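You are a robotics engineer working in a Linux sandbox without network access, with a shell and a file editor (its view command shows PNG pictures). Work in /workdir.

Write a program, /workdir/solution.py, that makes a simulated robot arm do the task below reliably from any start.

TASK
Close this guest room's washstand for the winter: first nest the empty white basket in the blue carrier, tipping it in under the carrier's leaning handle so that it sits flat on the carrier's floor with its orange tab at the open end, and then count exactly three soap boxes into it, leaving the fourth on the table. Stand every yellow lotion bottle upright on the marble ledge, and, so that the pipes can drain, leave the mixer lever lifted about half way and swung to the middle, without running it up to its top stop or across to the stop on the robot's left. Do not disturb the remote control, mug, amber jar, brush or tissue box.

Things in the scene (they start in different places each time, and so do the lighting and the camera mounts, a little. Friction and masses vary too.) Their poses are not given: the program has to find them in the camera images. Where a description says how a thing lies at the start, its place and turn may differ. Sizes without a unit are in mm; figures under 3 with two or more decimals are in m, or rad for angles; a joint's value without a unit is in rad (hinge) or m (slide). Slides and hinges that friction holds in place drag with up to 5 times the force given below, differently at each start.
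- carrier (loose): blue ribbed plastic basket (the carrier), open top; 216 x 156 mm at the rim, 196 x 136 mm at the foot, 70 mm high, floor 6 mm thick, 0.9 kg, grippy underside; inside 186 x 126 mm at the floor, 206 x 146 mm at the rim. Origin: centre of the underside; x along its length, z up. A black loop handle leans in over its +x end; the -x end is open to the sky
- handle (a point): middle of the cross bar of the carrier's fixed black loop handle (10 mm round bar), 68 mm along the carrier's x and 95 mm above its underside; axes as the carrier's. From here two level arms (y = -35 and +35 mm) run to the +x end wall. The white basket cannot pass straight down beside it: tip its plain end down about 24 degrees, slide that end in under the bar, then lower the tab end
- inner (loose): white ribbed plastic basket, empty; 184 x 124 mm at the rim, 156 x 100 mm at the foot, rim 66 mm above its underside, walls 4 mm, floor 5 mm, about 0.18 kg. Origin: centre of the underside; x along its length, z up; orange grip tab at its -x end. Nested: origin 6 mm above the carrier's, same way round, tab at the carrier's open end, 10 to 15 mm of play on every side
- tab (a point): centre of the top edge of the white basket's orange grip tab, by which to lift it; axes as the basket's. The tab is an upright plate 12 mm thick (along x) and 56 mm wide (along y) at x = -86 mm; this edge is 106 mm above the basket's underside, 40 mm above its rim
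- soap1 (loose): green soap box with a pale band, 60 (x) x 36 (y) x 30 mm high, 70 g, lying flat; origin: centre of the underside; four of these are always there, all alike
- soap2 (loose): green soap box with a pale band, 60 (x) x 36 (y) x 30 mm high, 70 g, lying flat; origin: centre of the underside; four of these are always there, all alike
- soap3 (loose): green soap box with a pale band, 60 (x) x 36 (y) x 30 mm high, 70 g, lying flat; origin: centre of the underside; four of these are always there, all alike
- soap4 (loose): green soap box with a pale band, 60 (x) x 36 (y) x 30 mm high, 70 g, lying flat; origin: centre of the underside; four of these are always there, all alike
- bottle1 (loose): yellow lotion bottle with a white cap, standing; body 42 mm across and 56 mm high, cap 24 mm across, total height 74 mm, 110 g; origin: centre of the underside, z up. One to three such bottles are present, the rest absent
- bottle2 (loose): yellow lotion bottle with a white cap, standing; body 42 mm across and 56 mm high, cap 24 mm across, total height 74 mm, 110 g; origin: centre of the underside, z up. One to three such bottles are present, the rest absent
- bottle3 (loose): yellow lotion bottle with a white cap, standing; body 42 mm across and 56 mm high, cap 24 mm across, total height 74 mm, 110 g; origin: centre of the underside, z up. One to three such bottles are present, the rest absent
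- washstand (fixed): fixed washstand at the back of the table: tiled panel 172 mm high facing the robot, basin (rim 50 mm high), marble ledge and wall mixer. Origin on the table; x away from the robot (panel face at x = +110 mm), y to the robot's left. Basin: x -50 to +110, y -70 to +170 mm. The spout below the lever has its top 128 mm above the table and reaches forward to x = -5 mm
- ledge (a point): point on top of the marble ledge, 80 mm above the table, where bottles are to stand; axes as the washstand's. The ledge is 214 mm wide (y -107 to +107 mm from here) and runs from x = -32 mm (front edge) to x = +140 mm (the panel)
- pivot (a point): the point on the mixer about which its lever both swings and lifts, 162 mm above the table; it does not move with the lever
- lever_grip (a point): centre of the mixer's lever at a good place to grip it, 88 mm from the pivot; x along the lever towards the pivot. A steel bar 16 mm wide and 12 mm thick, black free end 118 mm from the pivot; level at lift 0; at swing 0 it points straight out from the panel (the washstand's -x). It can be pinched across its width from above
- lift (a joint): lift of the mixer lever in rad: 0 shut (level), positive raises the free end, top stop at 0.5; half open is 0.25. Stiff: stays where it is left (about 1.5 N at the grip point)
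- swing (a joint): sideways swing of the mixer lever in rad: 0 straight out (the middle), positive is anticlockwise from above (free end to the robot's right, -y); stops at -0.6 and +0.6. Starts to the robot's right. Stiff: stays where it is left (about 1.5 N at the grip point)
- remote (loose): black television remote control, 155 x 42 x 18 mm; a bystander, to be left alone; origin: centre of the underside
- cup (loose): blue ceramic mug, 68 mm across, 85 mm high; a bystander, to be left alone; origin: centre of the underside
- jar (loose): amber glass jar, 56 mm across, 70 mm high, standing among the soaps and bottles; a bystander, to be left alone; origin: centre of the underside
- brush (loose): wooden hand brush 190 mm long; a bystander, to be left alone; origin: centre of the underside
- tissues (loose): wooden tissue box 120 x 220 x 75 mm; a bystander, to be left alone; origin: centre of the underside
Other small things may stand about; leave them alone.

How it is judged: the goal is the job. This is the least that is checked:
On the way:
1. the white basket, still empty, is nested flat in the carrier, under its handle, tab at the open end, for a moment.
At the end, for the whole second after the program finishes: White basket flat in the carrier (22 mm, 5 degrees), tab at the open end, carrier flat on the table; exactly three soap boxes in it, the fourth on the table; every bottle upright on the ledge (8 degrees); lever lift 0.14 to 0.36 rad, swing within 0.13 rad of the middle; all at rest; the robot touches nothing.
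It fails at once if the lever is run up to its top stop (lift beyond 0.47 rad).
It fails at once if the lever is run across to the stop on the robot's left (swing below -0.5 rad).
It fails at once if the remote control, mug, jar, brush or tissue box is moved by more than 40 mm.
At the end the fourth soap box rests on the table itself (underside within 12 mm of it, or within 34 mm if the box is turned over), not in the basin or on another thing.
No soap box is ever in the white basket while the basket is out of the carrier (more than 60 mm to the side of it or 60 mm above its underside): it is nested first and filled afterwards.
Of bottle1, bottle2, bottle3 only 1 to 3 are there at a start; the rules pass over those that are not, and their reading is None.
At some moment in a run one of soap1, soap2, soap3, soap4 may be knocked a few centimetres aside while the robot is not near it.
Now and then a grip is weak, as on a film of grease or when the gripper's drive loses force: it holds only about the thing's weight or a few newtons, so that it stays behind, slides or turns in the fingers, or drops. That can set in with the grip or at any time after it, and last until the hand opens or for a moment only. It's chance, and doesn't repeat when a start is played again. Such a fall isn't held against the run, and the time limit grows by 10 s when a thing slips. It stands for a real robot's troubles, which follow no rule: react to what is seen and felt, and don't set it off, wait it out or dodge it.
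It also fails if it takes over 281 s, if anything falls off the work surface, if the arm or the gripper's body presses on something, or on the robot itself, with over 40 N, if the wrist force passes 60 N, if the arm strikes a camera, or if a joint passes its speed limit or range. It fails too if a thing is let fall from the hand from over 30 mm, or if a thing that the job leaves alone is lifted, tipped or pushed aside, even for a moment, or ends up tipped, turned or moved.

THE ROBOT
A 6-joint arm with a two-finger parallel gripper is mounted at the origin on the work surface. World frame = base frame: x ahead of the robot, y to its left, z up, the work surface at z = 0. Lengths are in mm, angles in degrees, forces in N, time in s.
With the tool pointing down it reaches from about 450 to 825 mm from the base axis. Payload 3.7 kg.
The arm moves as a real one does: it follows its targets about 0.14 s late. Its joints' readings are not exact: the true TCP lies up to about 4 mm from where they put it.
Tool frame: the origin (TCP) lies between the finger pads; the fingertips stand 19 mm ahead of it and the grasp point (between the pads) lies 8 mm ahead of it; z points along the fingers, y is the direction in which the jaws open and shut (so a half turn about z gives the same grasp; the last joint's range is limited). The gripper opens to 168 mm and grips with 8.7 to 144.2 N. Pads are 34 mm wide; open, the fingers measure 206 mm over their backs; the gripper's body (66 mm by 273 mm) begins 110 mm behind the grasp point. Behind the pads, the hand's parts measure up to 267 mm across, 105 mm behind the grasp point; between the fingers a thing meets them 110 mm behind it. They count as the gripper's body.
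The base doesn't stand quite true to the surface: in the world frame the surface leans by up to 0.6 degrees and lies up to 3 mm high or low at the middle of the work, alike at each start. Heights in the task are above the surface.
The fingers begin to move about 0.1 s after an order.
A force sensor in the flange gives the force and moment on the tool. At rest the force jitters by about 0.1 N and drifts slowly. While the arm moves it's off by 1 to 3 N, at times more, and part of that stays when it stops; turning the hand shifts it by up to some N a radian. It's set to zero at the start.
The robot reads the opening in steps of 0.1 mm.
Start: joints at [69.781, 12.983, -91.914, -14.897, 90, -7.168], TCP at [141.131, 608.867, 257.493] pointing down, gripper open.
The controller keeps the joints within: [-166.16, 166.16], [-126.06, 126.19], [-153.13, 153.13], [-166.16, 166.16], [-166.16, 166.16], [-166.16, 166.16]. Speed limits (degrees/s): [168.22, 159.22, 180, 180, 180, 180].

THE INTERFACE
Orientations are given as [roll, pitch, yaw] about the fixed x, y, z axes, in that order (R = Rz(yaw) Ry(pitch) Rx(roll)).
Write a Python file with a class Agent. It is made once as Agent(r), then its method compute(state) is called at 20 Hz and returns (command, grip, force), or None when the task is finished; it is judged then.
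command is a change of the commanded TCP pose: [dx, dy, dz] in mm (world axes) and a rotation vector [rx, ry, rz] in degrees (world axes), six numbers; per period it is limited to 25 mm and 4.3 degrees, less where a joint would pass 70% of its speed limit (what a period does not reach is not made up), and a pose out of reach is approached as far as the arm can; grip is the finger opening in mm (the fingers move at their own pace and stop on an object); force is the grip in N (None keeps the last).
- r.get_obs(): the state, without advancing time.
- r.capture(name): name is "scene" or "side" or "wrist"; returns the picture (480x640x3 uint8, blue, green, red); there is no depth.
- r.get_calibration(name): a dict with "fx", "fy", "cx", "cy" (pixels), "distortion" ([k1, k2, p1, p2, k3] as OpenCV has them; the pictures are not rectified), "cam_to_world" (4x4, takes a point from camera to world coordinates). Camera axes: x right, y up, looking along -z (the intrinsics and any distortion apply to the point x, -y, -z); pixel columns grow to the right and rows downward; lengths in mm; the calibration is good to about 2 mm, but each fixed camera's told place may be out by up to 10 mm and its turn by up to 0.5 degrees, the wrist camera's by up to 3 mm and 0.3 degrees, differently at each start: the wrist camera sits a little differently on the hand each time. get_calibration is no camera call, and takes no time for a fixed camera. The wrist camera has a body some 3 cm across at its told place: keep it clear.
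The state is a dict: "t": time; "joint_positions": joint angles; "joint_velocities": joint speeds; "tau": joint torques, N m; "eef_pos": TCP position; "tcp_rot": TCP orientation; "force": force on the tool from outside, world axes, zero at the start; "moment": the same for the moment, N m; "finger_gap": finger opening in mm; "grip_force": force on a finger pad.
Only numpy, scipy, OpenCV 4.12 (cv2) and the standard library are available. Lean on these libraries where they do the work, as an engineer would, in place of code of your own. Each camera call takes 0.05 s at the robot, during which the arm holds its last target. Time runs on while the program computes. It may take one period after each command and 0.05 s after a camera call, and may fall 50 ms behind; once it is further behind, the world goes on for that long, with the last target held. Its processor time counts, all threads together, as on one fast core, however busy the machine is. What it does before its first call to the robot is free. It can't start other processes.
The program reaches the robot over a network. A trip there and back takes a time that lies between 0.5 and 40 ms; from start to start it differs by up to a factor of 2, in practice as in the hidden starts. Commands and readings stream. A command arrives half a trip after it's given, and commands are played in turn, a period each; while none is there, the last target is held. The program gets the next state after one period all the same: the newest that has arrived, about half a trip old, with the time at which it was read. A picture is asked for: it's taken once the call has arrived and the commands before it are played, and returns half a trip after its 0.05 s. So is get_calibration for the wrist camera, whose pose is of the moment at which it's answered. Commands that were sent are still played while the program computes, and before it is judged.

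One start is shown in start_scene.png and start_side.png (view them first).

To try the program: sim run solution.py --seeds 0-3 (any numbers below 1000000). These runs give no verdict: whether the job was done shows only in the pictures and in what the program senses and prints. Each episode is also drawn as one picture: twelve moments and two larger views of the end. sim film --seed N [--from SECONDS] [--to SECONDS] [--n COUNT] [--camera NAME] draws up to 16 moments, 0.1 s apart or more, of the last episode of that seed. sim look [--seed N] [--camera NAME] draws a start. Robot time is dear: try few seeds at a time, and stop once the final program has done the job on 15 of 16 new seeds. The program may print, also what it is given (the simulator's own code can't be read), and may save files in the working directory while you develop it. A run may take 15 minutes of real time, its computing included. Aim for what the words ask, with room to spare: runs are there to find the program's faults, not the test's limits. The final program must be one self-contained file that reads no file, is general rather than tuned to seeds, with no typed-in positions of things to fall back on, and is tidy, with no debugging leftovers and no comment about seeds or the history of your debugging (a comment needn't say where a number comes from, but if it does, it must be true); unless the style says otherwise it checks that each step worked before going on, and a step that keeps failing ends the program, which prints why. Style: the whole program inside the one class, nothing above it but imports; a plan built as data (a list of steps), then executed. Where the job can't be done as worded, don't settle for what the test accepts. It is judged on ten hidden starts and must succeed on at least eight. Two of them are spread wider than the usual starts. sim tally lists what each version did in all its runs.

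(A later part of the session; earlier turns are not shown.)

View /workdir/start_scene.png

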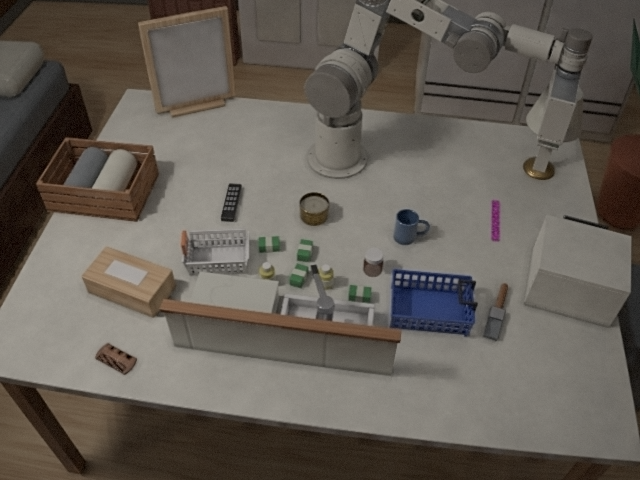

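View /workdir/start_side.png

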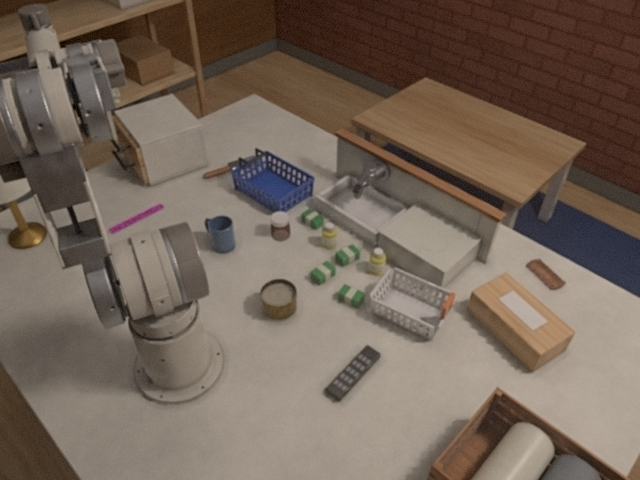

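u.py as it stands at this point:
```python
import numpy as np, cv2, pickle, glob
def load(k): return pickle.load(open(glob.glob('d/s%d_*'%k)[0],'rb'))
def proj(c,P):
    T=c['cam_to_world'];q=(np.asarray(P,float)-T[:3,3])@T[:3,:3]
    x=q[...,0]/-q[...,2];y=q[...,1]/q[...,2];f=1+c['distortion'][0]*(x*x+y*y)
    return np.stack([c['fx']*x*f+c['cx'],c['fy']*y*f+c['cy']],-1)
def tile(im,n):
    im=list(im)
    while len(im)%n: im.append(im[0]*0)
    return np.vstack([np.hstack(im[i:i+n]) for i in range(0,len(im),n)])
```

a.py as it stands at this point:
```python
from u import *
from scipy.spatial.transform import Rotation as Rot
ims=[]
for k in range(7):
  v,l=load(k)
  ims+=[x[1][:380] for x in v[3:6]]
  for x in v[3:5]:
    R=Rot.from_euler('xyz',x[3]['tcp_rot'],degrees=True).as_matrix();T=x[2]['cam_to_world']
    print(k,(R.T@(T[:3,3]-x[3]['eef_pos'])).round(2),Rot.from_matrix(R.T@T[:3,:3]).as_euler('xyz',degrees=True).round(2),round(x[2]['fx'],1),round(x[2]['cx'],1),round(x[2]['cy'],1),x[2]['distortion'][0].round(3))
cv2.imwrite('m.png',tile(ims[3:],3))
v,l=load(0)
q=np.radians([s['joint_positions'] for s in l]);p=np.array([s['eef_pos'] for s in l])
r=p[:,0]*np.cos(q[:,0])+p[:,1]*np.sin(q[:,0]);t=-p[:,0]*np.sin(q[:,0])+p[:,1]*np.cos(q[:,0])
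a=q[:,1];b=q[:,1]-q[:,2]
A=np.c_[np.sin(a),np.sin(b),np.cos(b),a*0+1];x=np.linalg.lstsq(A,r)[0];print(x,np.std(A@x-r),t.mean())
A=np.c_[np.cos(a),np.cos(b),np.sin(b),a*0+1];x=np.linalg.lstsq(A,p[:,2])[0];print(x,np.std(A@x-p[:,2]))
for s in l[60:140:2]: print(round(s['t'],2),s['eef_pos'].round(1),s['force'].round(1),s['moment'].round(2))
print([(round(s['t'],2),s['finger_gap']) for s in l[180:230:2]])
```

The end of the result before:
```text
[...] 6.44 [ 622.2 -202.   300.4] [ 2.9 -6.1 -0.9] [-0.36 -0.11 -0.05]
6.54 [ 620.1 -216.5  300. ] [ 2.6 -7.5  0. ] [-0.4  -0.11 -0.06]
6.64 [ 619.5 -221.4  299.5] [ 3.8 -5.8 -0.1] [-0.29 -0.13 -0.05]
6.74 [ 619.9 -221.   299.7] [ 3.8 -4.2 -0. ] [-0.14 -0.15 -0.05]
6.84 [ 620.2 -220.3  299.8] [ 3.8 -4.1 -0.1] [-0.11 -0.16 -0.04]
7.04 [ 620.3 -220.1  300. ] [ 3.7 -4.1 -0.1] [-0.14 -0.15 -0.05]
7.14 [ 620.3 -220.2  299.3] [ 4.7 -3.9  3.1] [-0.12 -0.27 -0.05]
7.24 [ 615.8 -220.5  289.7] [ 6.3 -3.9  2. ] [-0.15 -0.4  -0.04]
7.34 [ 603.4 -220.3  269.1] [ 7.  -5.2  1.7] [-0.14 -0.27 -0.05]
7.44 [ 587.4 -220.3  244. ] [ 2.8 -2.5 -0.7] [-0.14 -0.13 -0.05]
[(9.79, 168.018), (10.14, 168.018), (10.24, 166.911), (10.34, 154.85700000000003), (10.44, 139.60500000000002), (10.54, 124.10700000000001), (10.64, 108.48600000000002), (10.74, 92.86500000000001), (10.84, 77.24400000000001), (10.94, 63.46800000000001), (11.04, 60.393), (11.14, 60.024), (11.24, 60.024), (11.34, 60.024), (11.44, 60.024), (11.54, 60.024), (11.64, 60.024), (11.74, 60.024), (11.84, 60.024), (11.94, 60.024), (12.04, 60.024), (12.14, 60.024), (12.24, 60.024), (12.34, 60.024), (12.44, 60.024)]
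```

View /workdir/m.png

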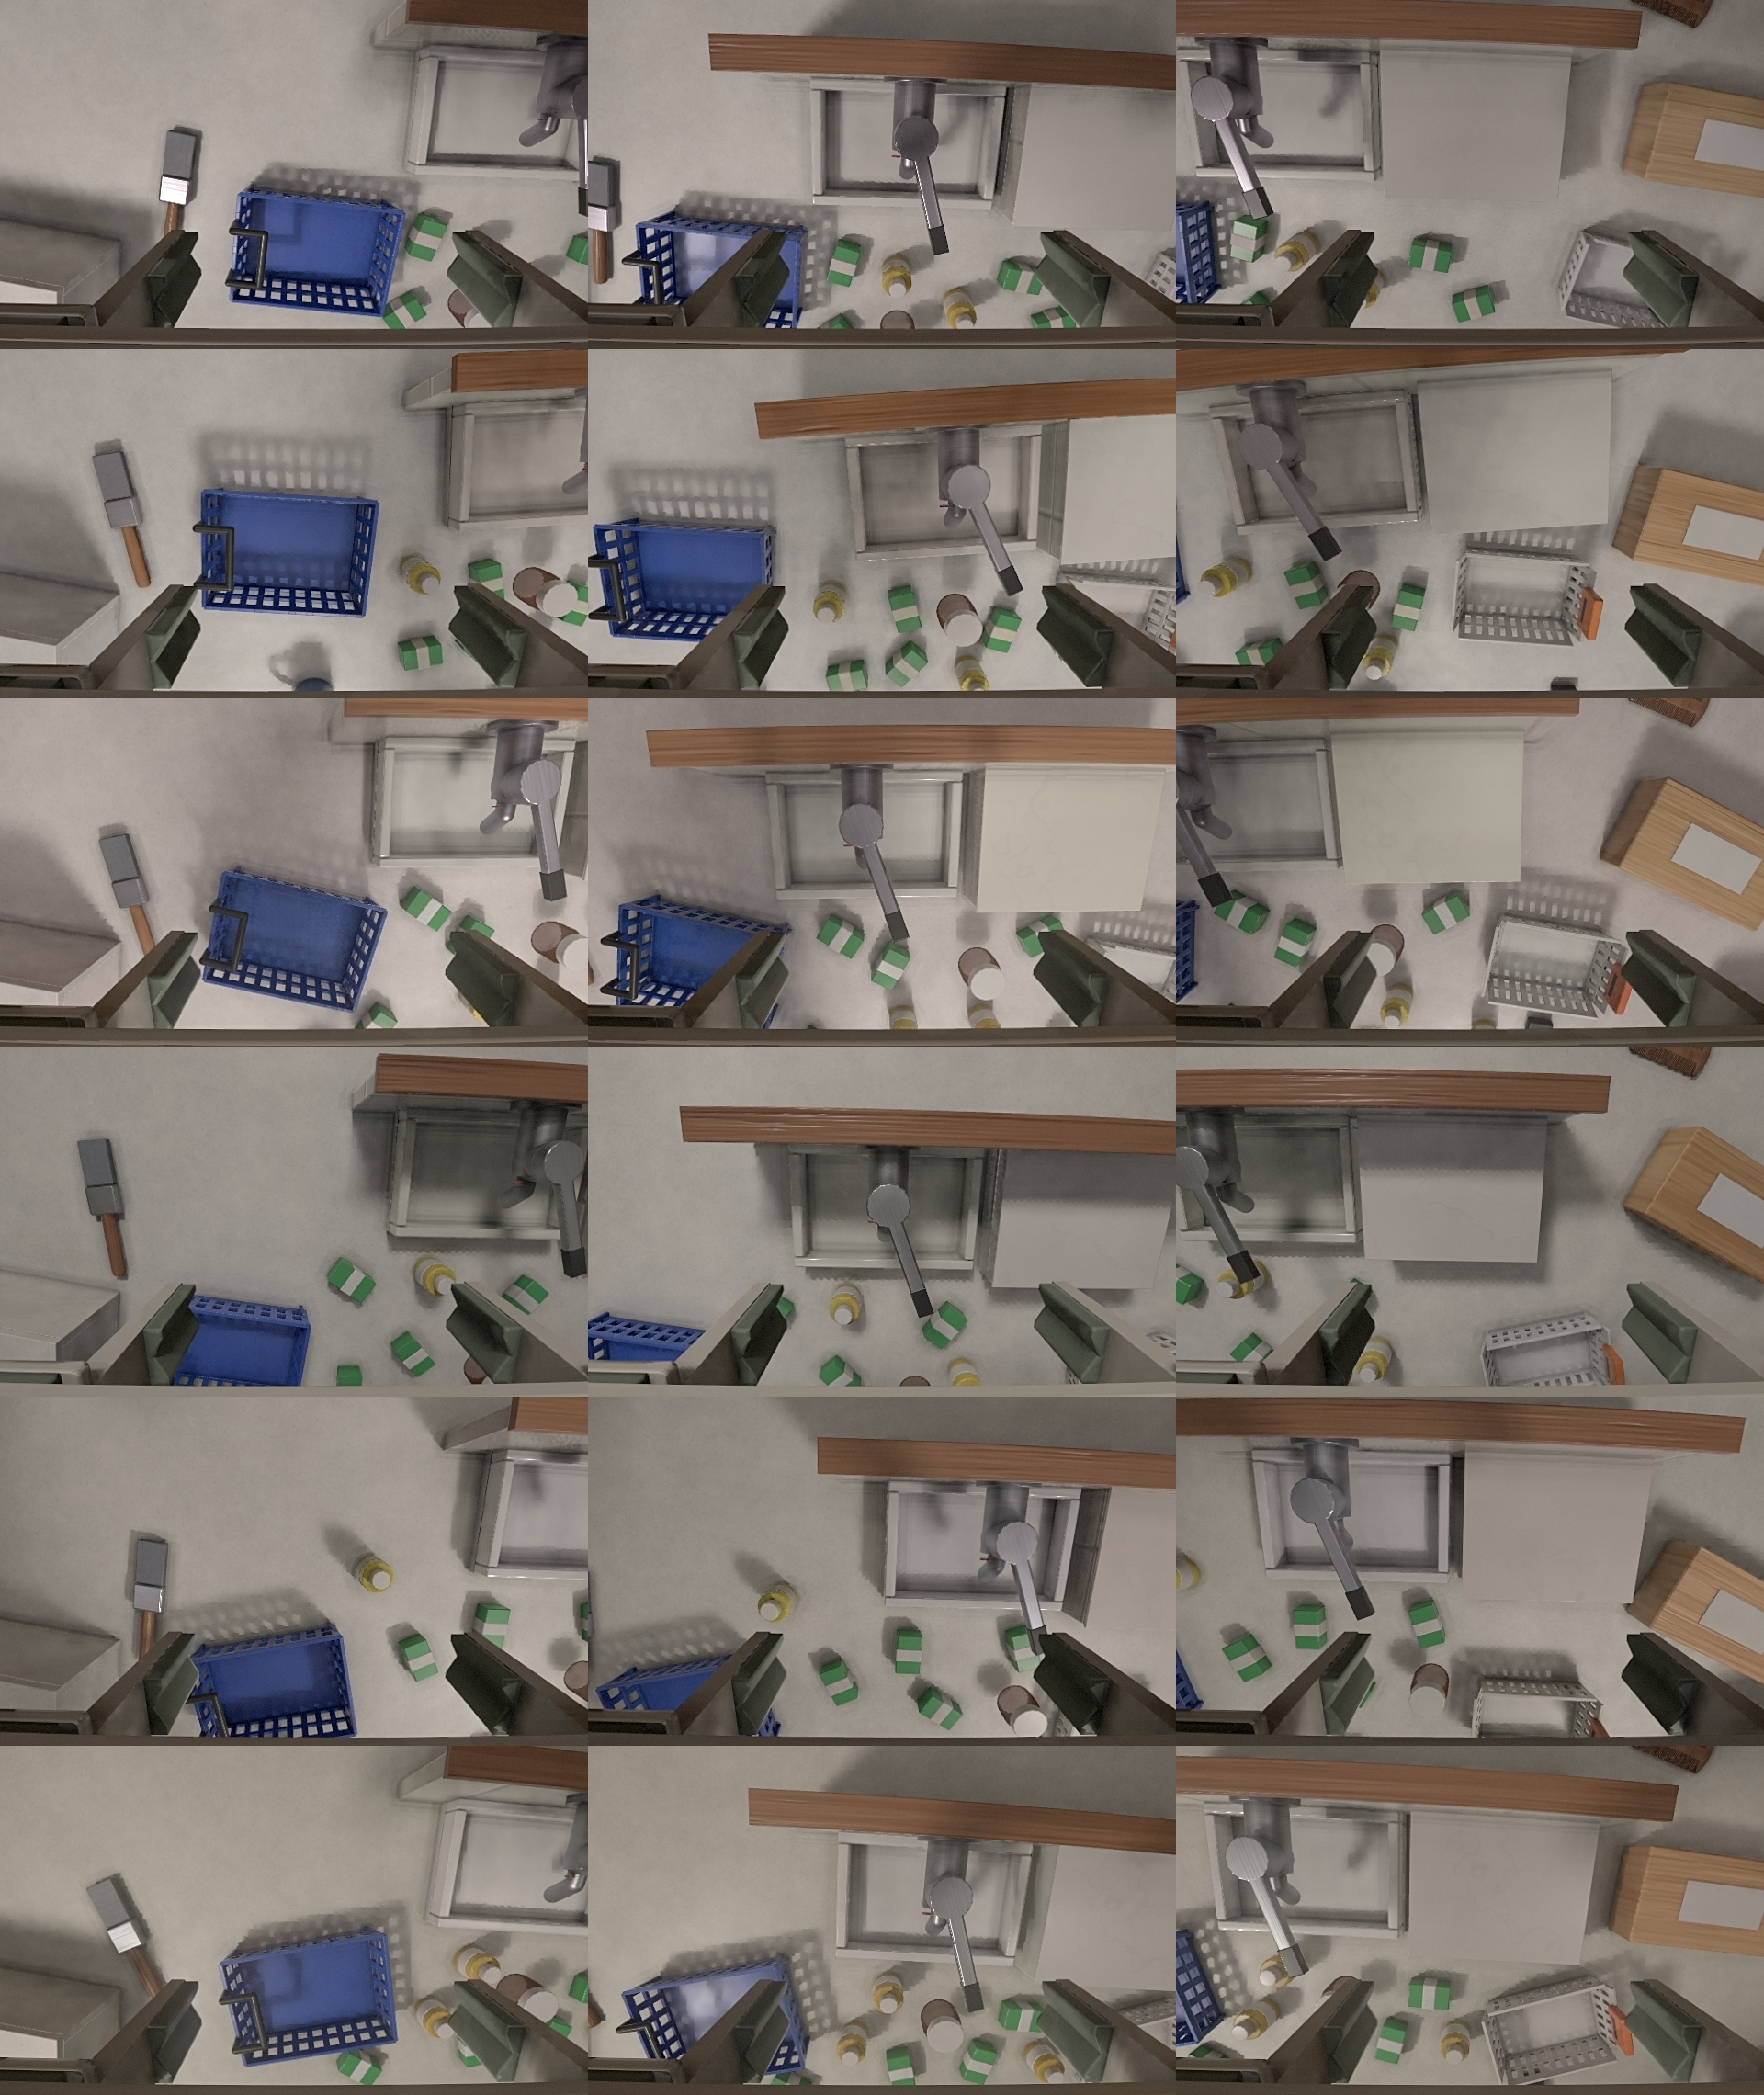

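```bash
cd /workdir; cat > a.py <<'E'
from u import *
def wb(im):
    f=cv2.GaussianBlur(im,(3,3),.7).astype('f4');s=f[:250:4,::4].reshape(-1,3)
    s=s[(s.max(1)-s.min(1)<.25*s.max(1))&(s.max(1)>70)]
    return f/np.median(s,0)
ims=[]
H=np.zeros((100,360))
for k in range(7):
  v,l=load(k)
  for x in v[3:6]:
    h=cv2.cvtColor(wb(x[1]),cv2.COLOR_BGR2HSV)[:340]
    m=h[...,2]>.25
    H+=np.histogram2d(h[...,1][m],h[...,0][m],(100,360),((0,1),(0,360)))[0]
    if x is v[4] or (k in (2,3) and x is v[5]):
      hh=h.copy();hh[...,1]=np.clip(hh[...,1]*3,0,1);hh[...,2]=np.clip(hh[...,2]*.7,0,1)
      ims.append((cv2.cvtColor(hh,cv2.COLOR_HSV2BGR)*255).astype('uint8'))
H=np.log1p(H);H=cv2.resize((H/H.max()*400).clip(0,255).astype('uint8'),None,fx=5,fy=5,interpolation=0)
H=cv2.applyColorMap(H,cv2.COLORMAP_JET);H[::50]=255;H[:,::100]=255
H=np.pad(H,((0,0),(0,120),(0,0)))
cv2.imwrite('m.png',np.vstack([tile(ims,3),H]))
v,l=load(0)
w=[x for x in v if x[0]=='wrist']
ims=[]
X,Y=np.meshgrid(np.arange(850,550,-.7),np.arange(300,-350,-.7),indexing='ij')
for z in [50,80,168,176]:
  o=[]
  for x in [w[2],w[3],w[5]]:
    u=proj(x[2],np.stack([X,Y,X*0+z],-1)).astype('f4')
    o.append(cv2.remap(x[1],u[...,0],u[...,1],1)[...,1])
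  ims.append(np.dstack(o))
cv2.imwrite('m2.png',tile(ims,2))
E
python3 a.py
```

View /workdir/m.png

View /workdir/m2.png

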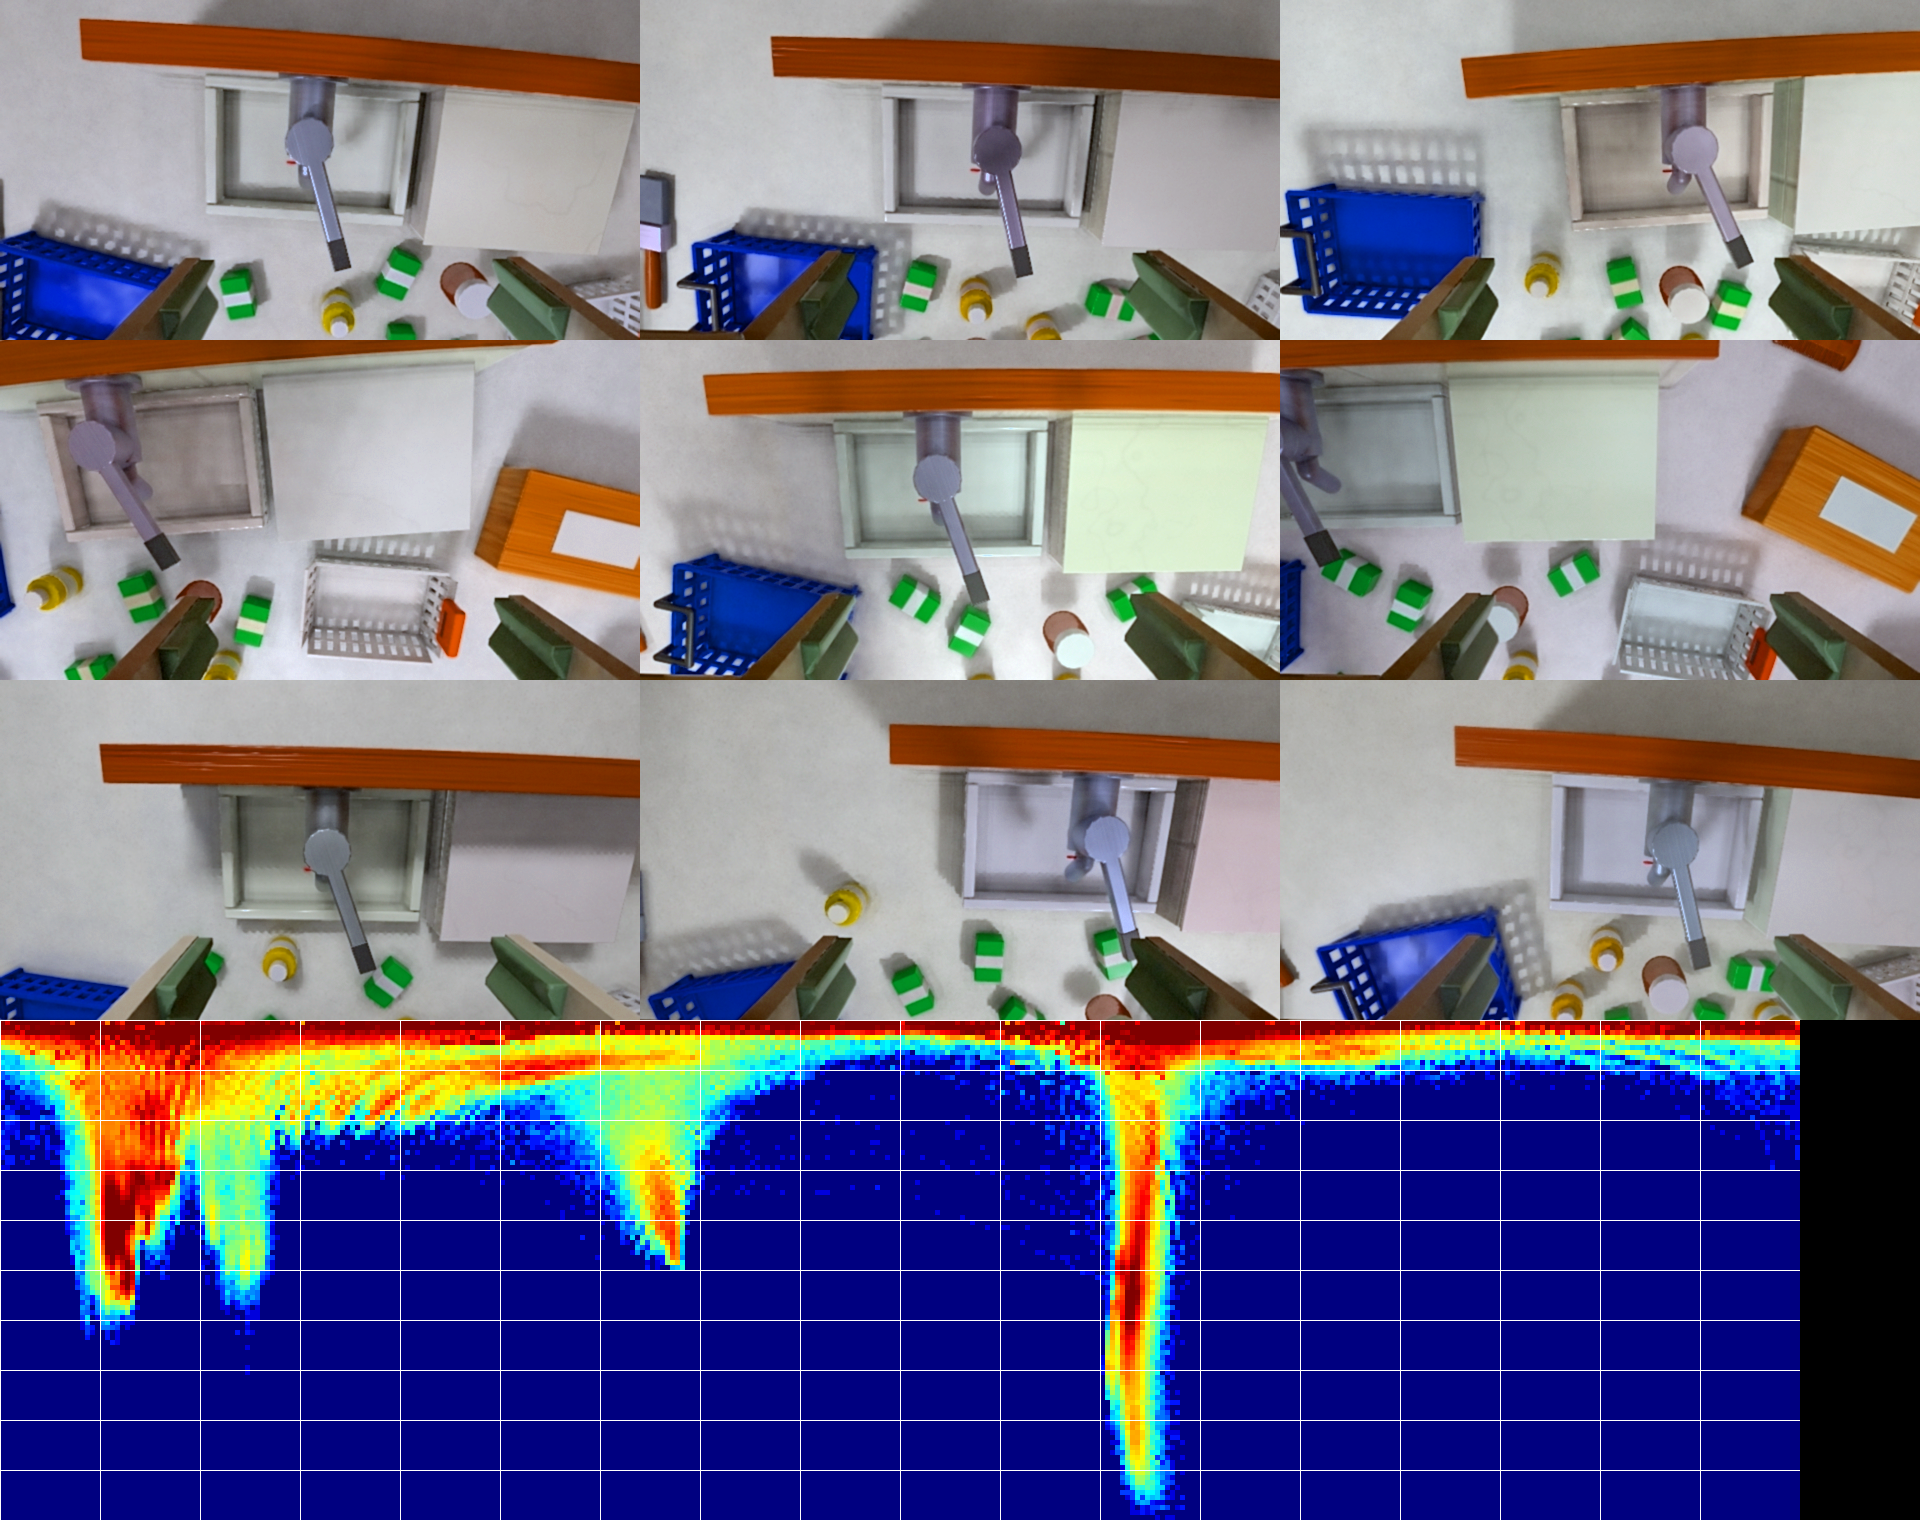

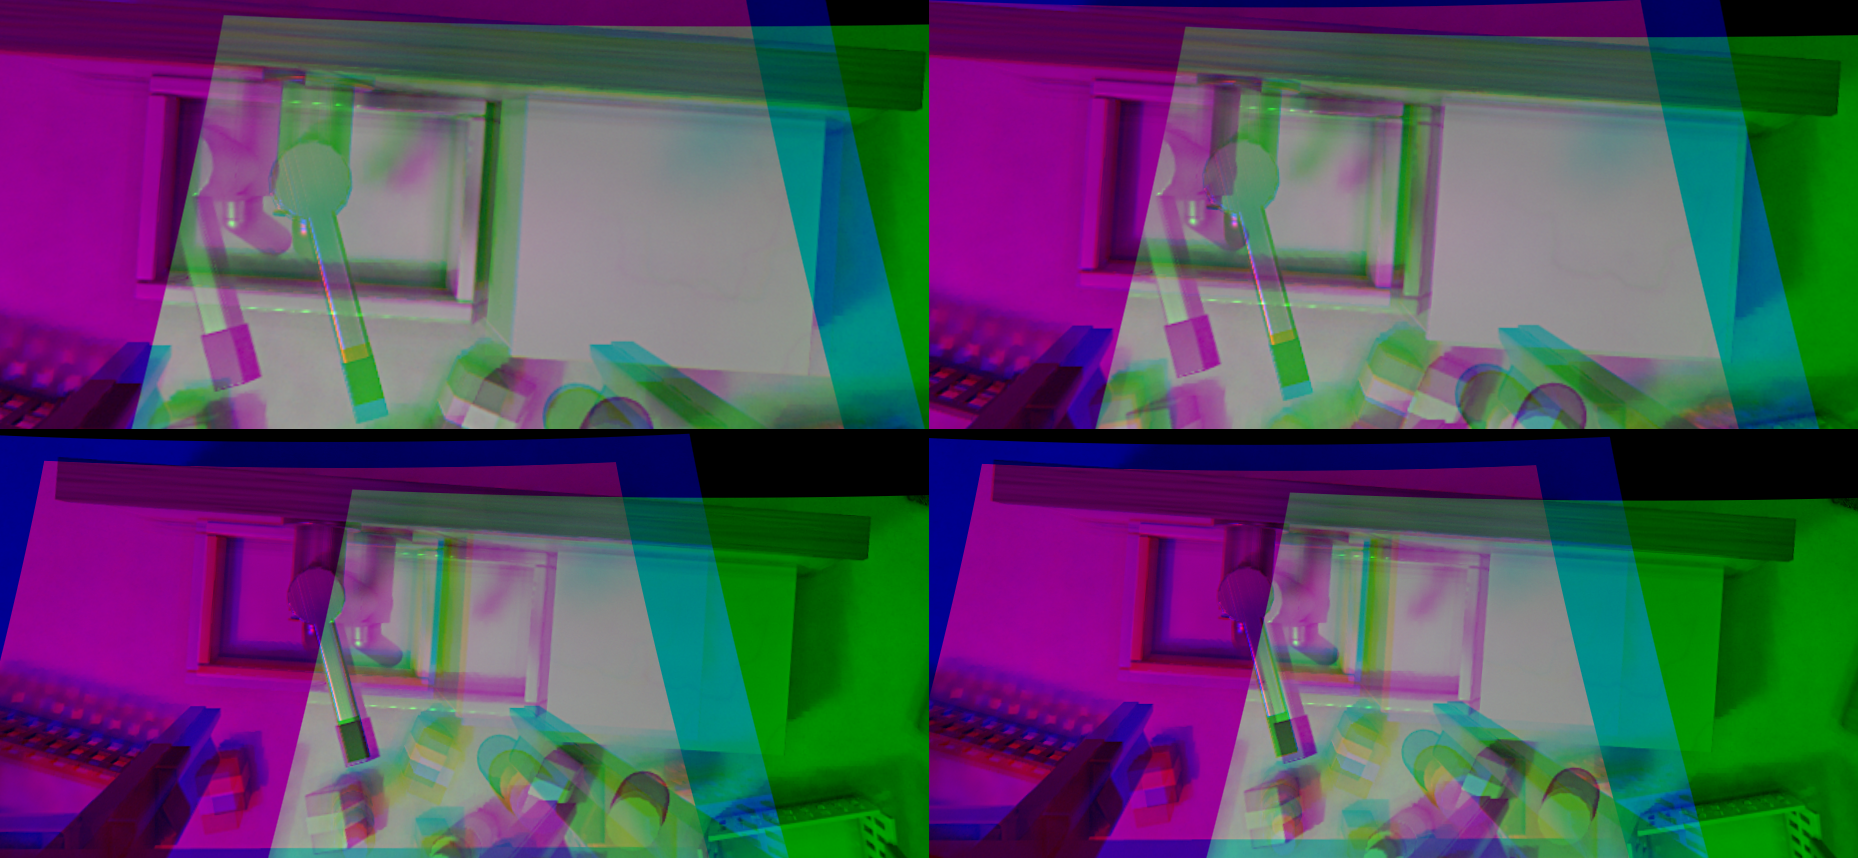

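```bash
cd /workdir; cat > probe.py <<'E'
import numpy as np, cv2, pickle, time, os
from scipy.spatial.transform import Rotation as Rot
class Agent:
    def __init__(s,r):
        s.r=r; s.g=s.run(); s.grip=168; s.log=[]; s.views=[]
    def compute(s,st):
        s.st=st; s.log.append(st)
        c=next(s.g,None)
        return None if c is None else (c,s.grip,None)
    def move(s,p,yaw,v=400,rp=(180,0)):
        p0=s.st['eef_pos'];R0=Rot.from_euler('xyz',s.st['tcp_rot'],degrees=True)
        R=Rot.from_euler('xyz',[*rp,yaw],degrees=True)
        d=np.r_[np.array(p)-p0,(R*R0.inv()).as_rotvec(degrees=True)]
        n=int(max(np.linalg.norm(d[:3])/v*1.5,np.linalg.norm(d[3:])/70*1.5,.4)*20)+1
        u=np.linspace(0,1,n+1);u=u*u*(3-2*u)
        for k in np.diff(u): yield d*k
        for k in range(8): yield np.zeros(6)
    def snap(s,n):
        s.views.append((n,s.r.capture(n),s.r.get_calibration(n),s.st))
    def run(s):
        for n in ['scene','side','wrist']: s.snap(n)
        yield from s.move([300,520,330],50)
        for p in [(500,360),(500,180),(680,130),(500,0),(500,-180),(680,-180),(500,-360)]:
            yield from s.move([*p,330],0); s.snap('wrist')
        if len(os.listdir('d'))==7:
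            for rp,yaw in [((180,20),0),((150,0),0),((205,-20),20)]:
                yield from s.move([560,-200,300],yaw,rp=rp)
            s.snap('side')
        pickle.dump((s.views,s.log),open('d/s%d_%d.pk'%(len(os.listdir('d')),int(time.time()*1000)%100000),'wb'))
E
sim run probe.py --seeds 1 | grep -v drawn; for s in 4 5 10 11 12; do sim run probe.py --seeds $s|grep ran; done; ls d
cat > a.py <<'E'
from u import *
from scipy.spatial.transform import Rotation as Rot
from scipy.optimize import least_squares
v,l=load(7)
q=np.radians([s['joint_positions'] for s in l]);p=np.array([s['eef_pos'] for s in l]);R=Rot.from_euler('xyz',[s['tcp_rot'] for s in l],degrees=True).as_matrix()
def f(x):
    a1,a2,d5,L,H,off=x
    W=p-L*R[:,:,2]
    r=W[:,0]*np.cos(q[:,0])+W[:,1]*np.sin(q[:,0]);t=-W[:,0]*np.sin(q[:,0])+W[:,1]*np.cos(q[:,0])
    a=q[:,1];b=a-q[:,2];c=b+q[:,3]
    return np.r_[a1*np.sin(a)+a2*np.sin(b)+d5*np.sin(c)-r,H+a1*np.cos(a)+a2*np.cos(b)+d5*np.cos(c)-W[:,2],t-off]
s=least_squares(f,[340,325,229,290,300,78]);print(s.x,s.fun.std())
print(l[-1]['joint_positions'],l[-1]['tcp_rot'],l[-1]['force'])
cv2.imwrite('m.png',tile([x[1] for x in v[3:]]+[v[2][1]],3))
ims=[]
for k in range(7,13):
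    v,l=load(k);ims.append(cv2.resize(np.median([x[1] for x in v[3:10]],0).astype('uint8')[220:400],None,fx=1.5,fy=1.5))
cv2.imwrite('m2.png',tile(ims,2))
E
python3 a.py
```

View /workdir/m.png

View /workdir/m2.png

```text
seed 1: ran (15.99 s)
  peaks (forces smoothed over 0.04 s; joint_speed as a share of its limit): {'wrist_N': 4.73, 'joint_speed': 0.53}
1 run
seed 4: ran (11.96 s)
seed 5: ran (11.95 s)
seed 10: ran (11.96 s)
seed 11: ran (12.0 s)
seed 12: ran (11.92 s)
s0_95432.pk
s10_34221.pk
s11_49451.pk
s12_64962.pk
s1_7900.pk
s2_7996.pk
s3_8237.pk
s4_8424.pk
s5_17645.pk
s6_17812.pk
s7_94383.pk
s8_8105.pk
s9_19953.pk
[334.6  325.74 230.16 294.39 309.58  78.  ] 1.1677310047737327e-13
[-41.12804524  12.1164397  -83.00696707   9.35014427 118.33108597
 -69.35695192] [-155.08535925  -19.99203236   20.09788712] [-2.86307521 -0.96698015 -2.09223163]
```

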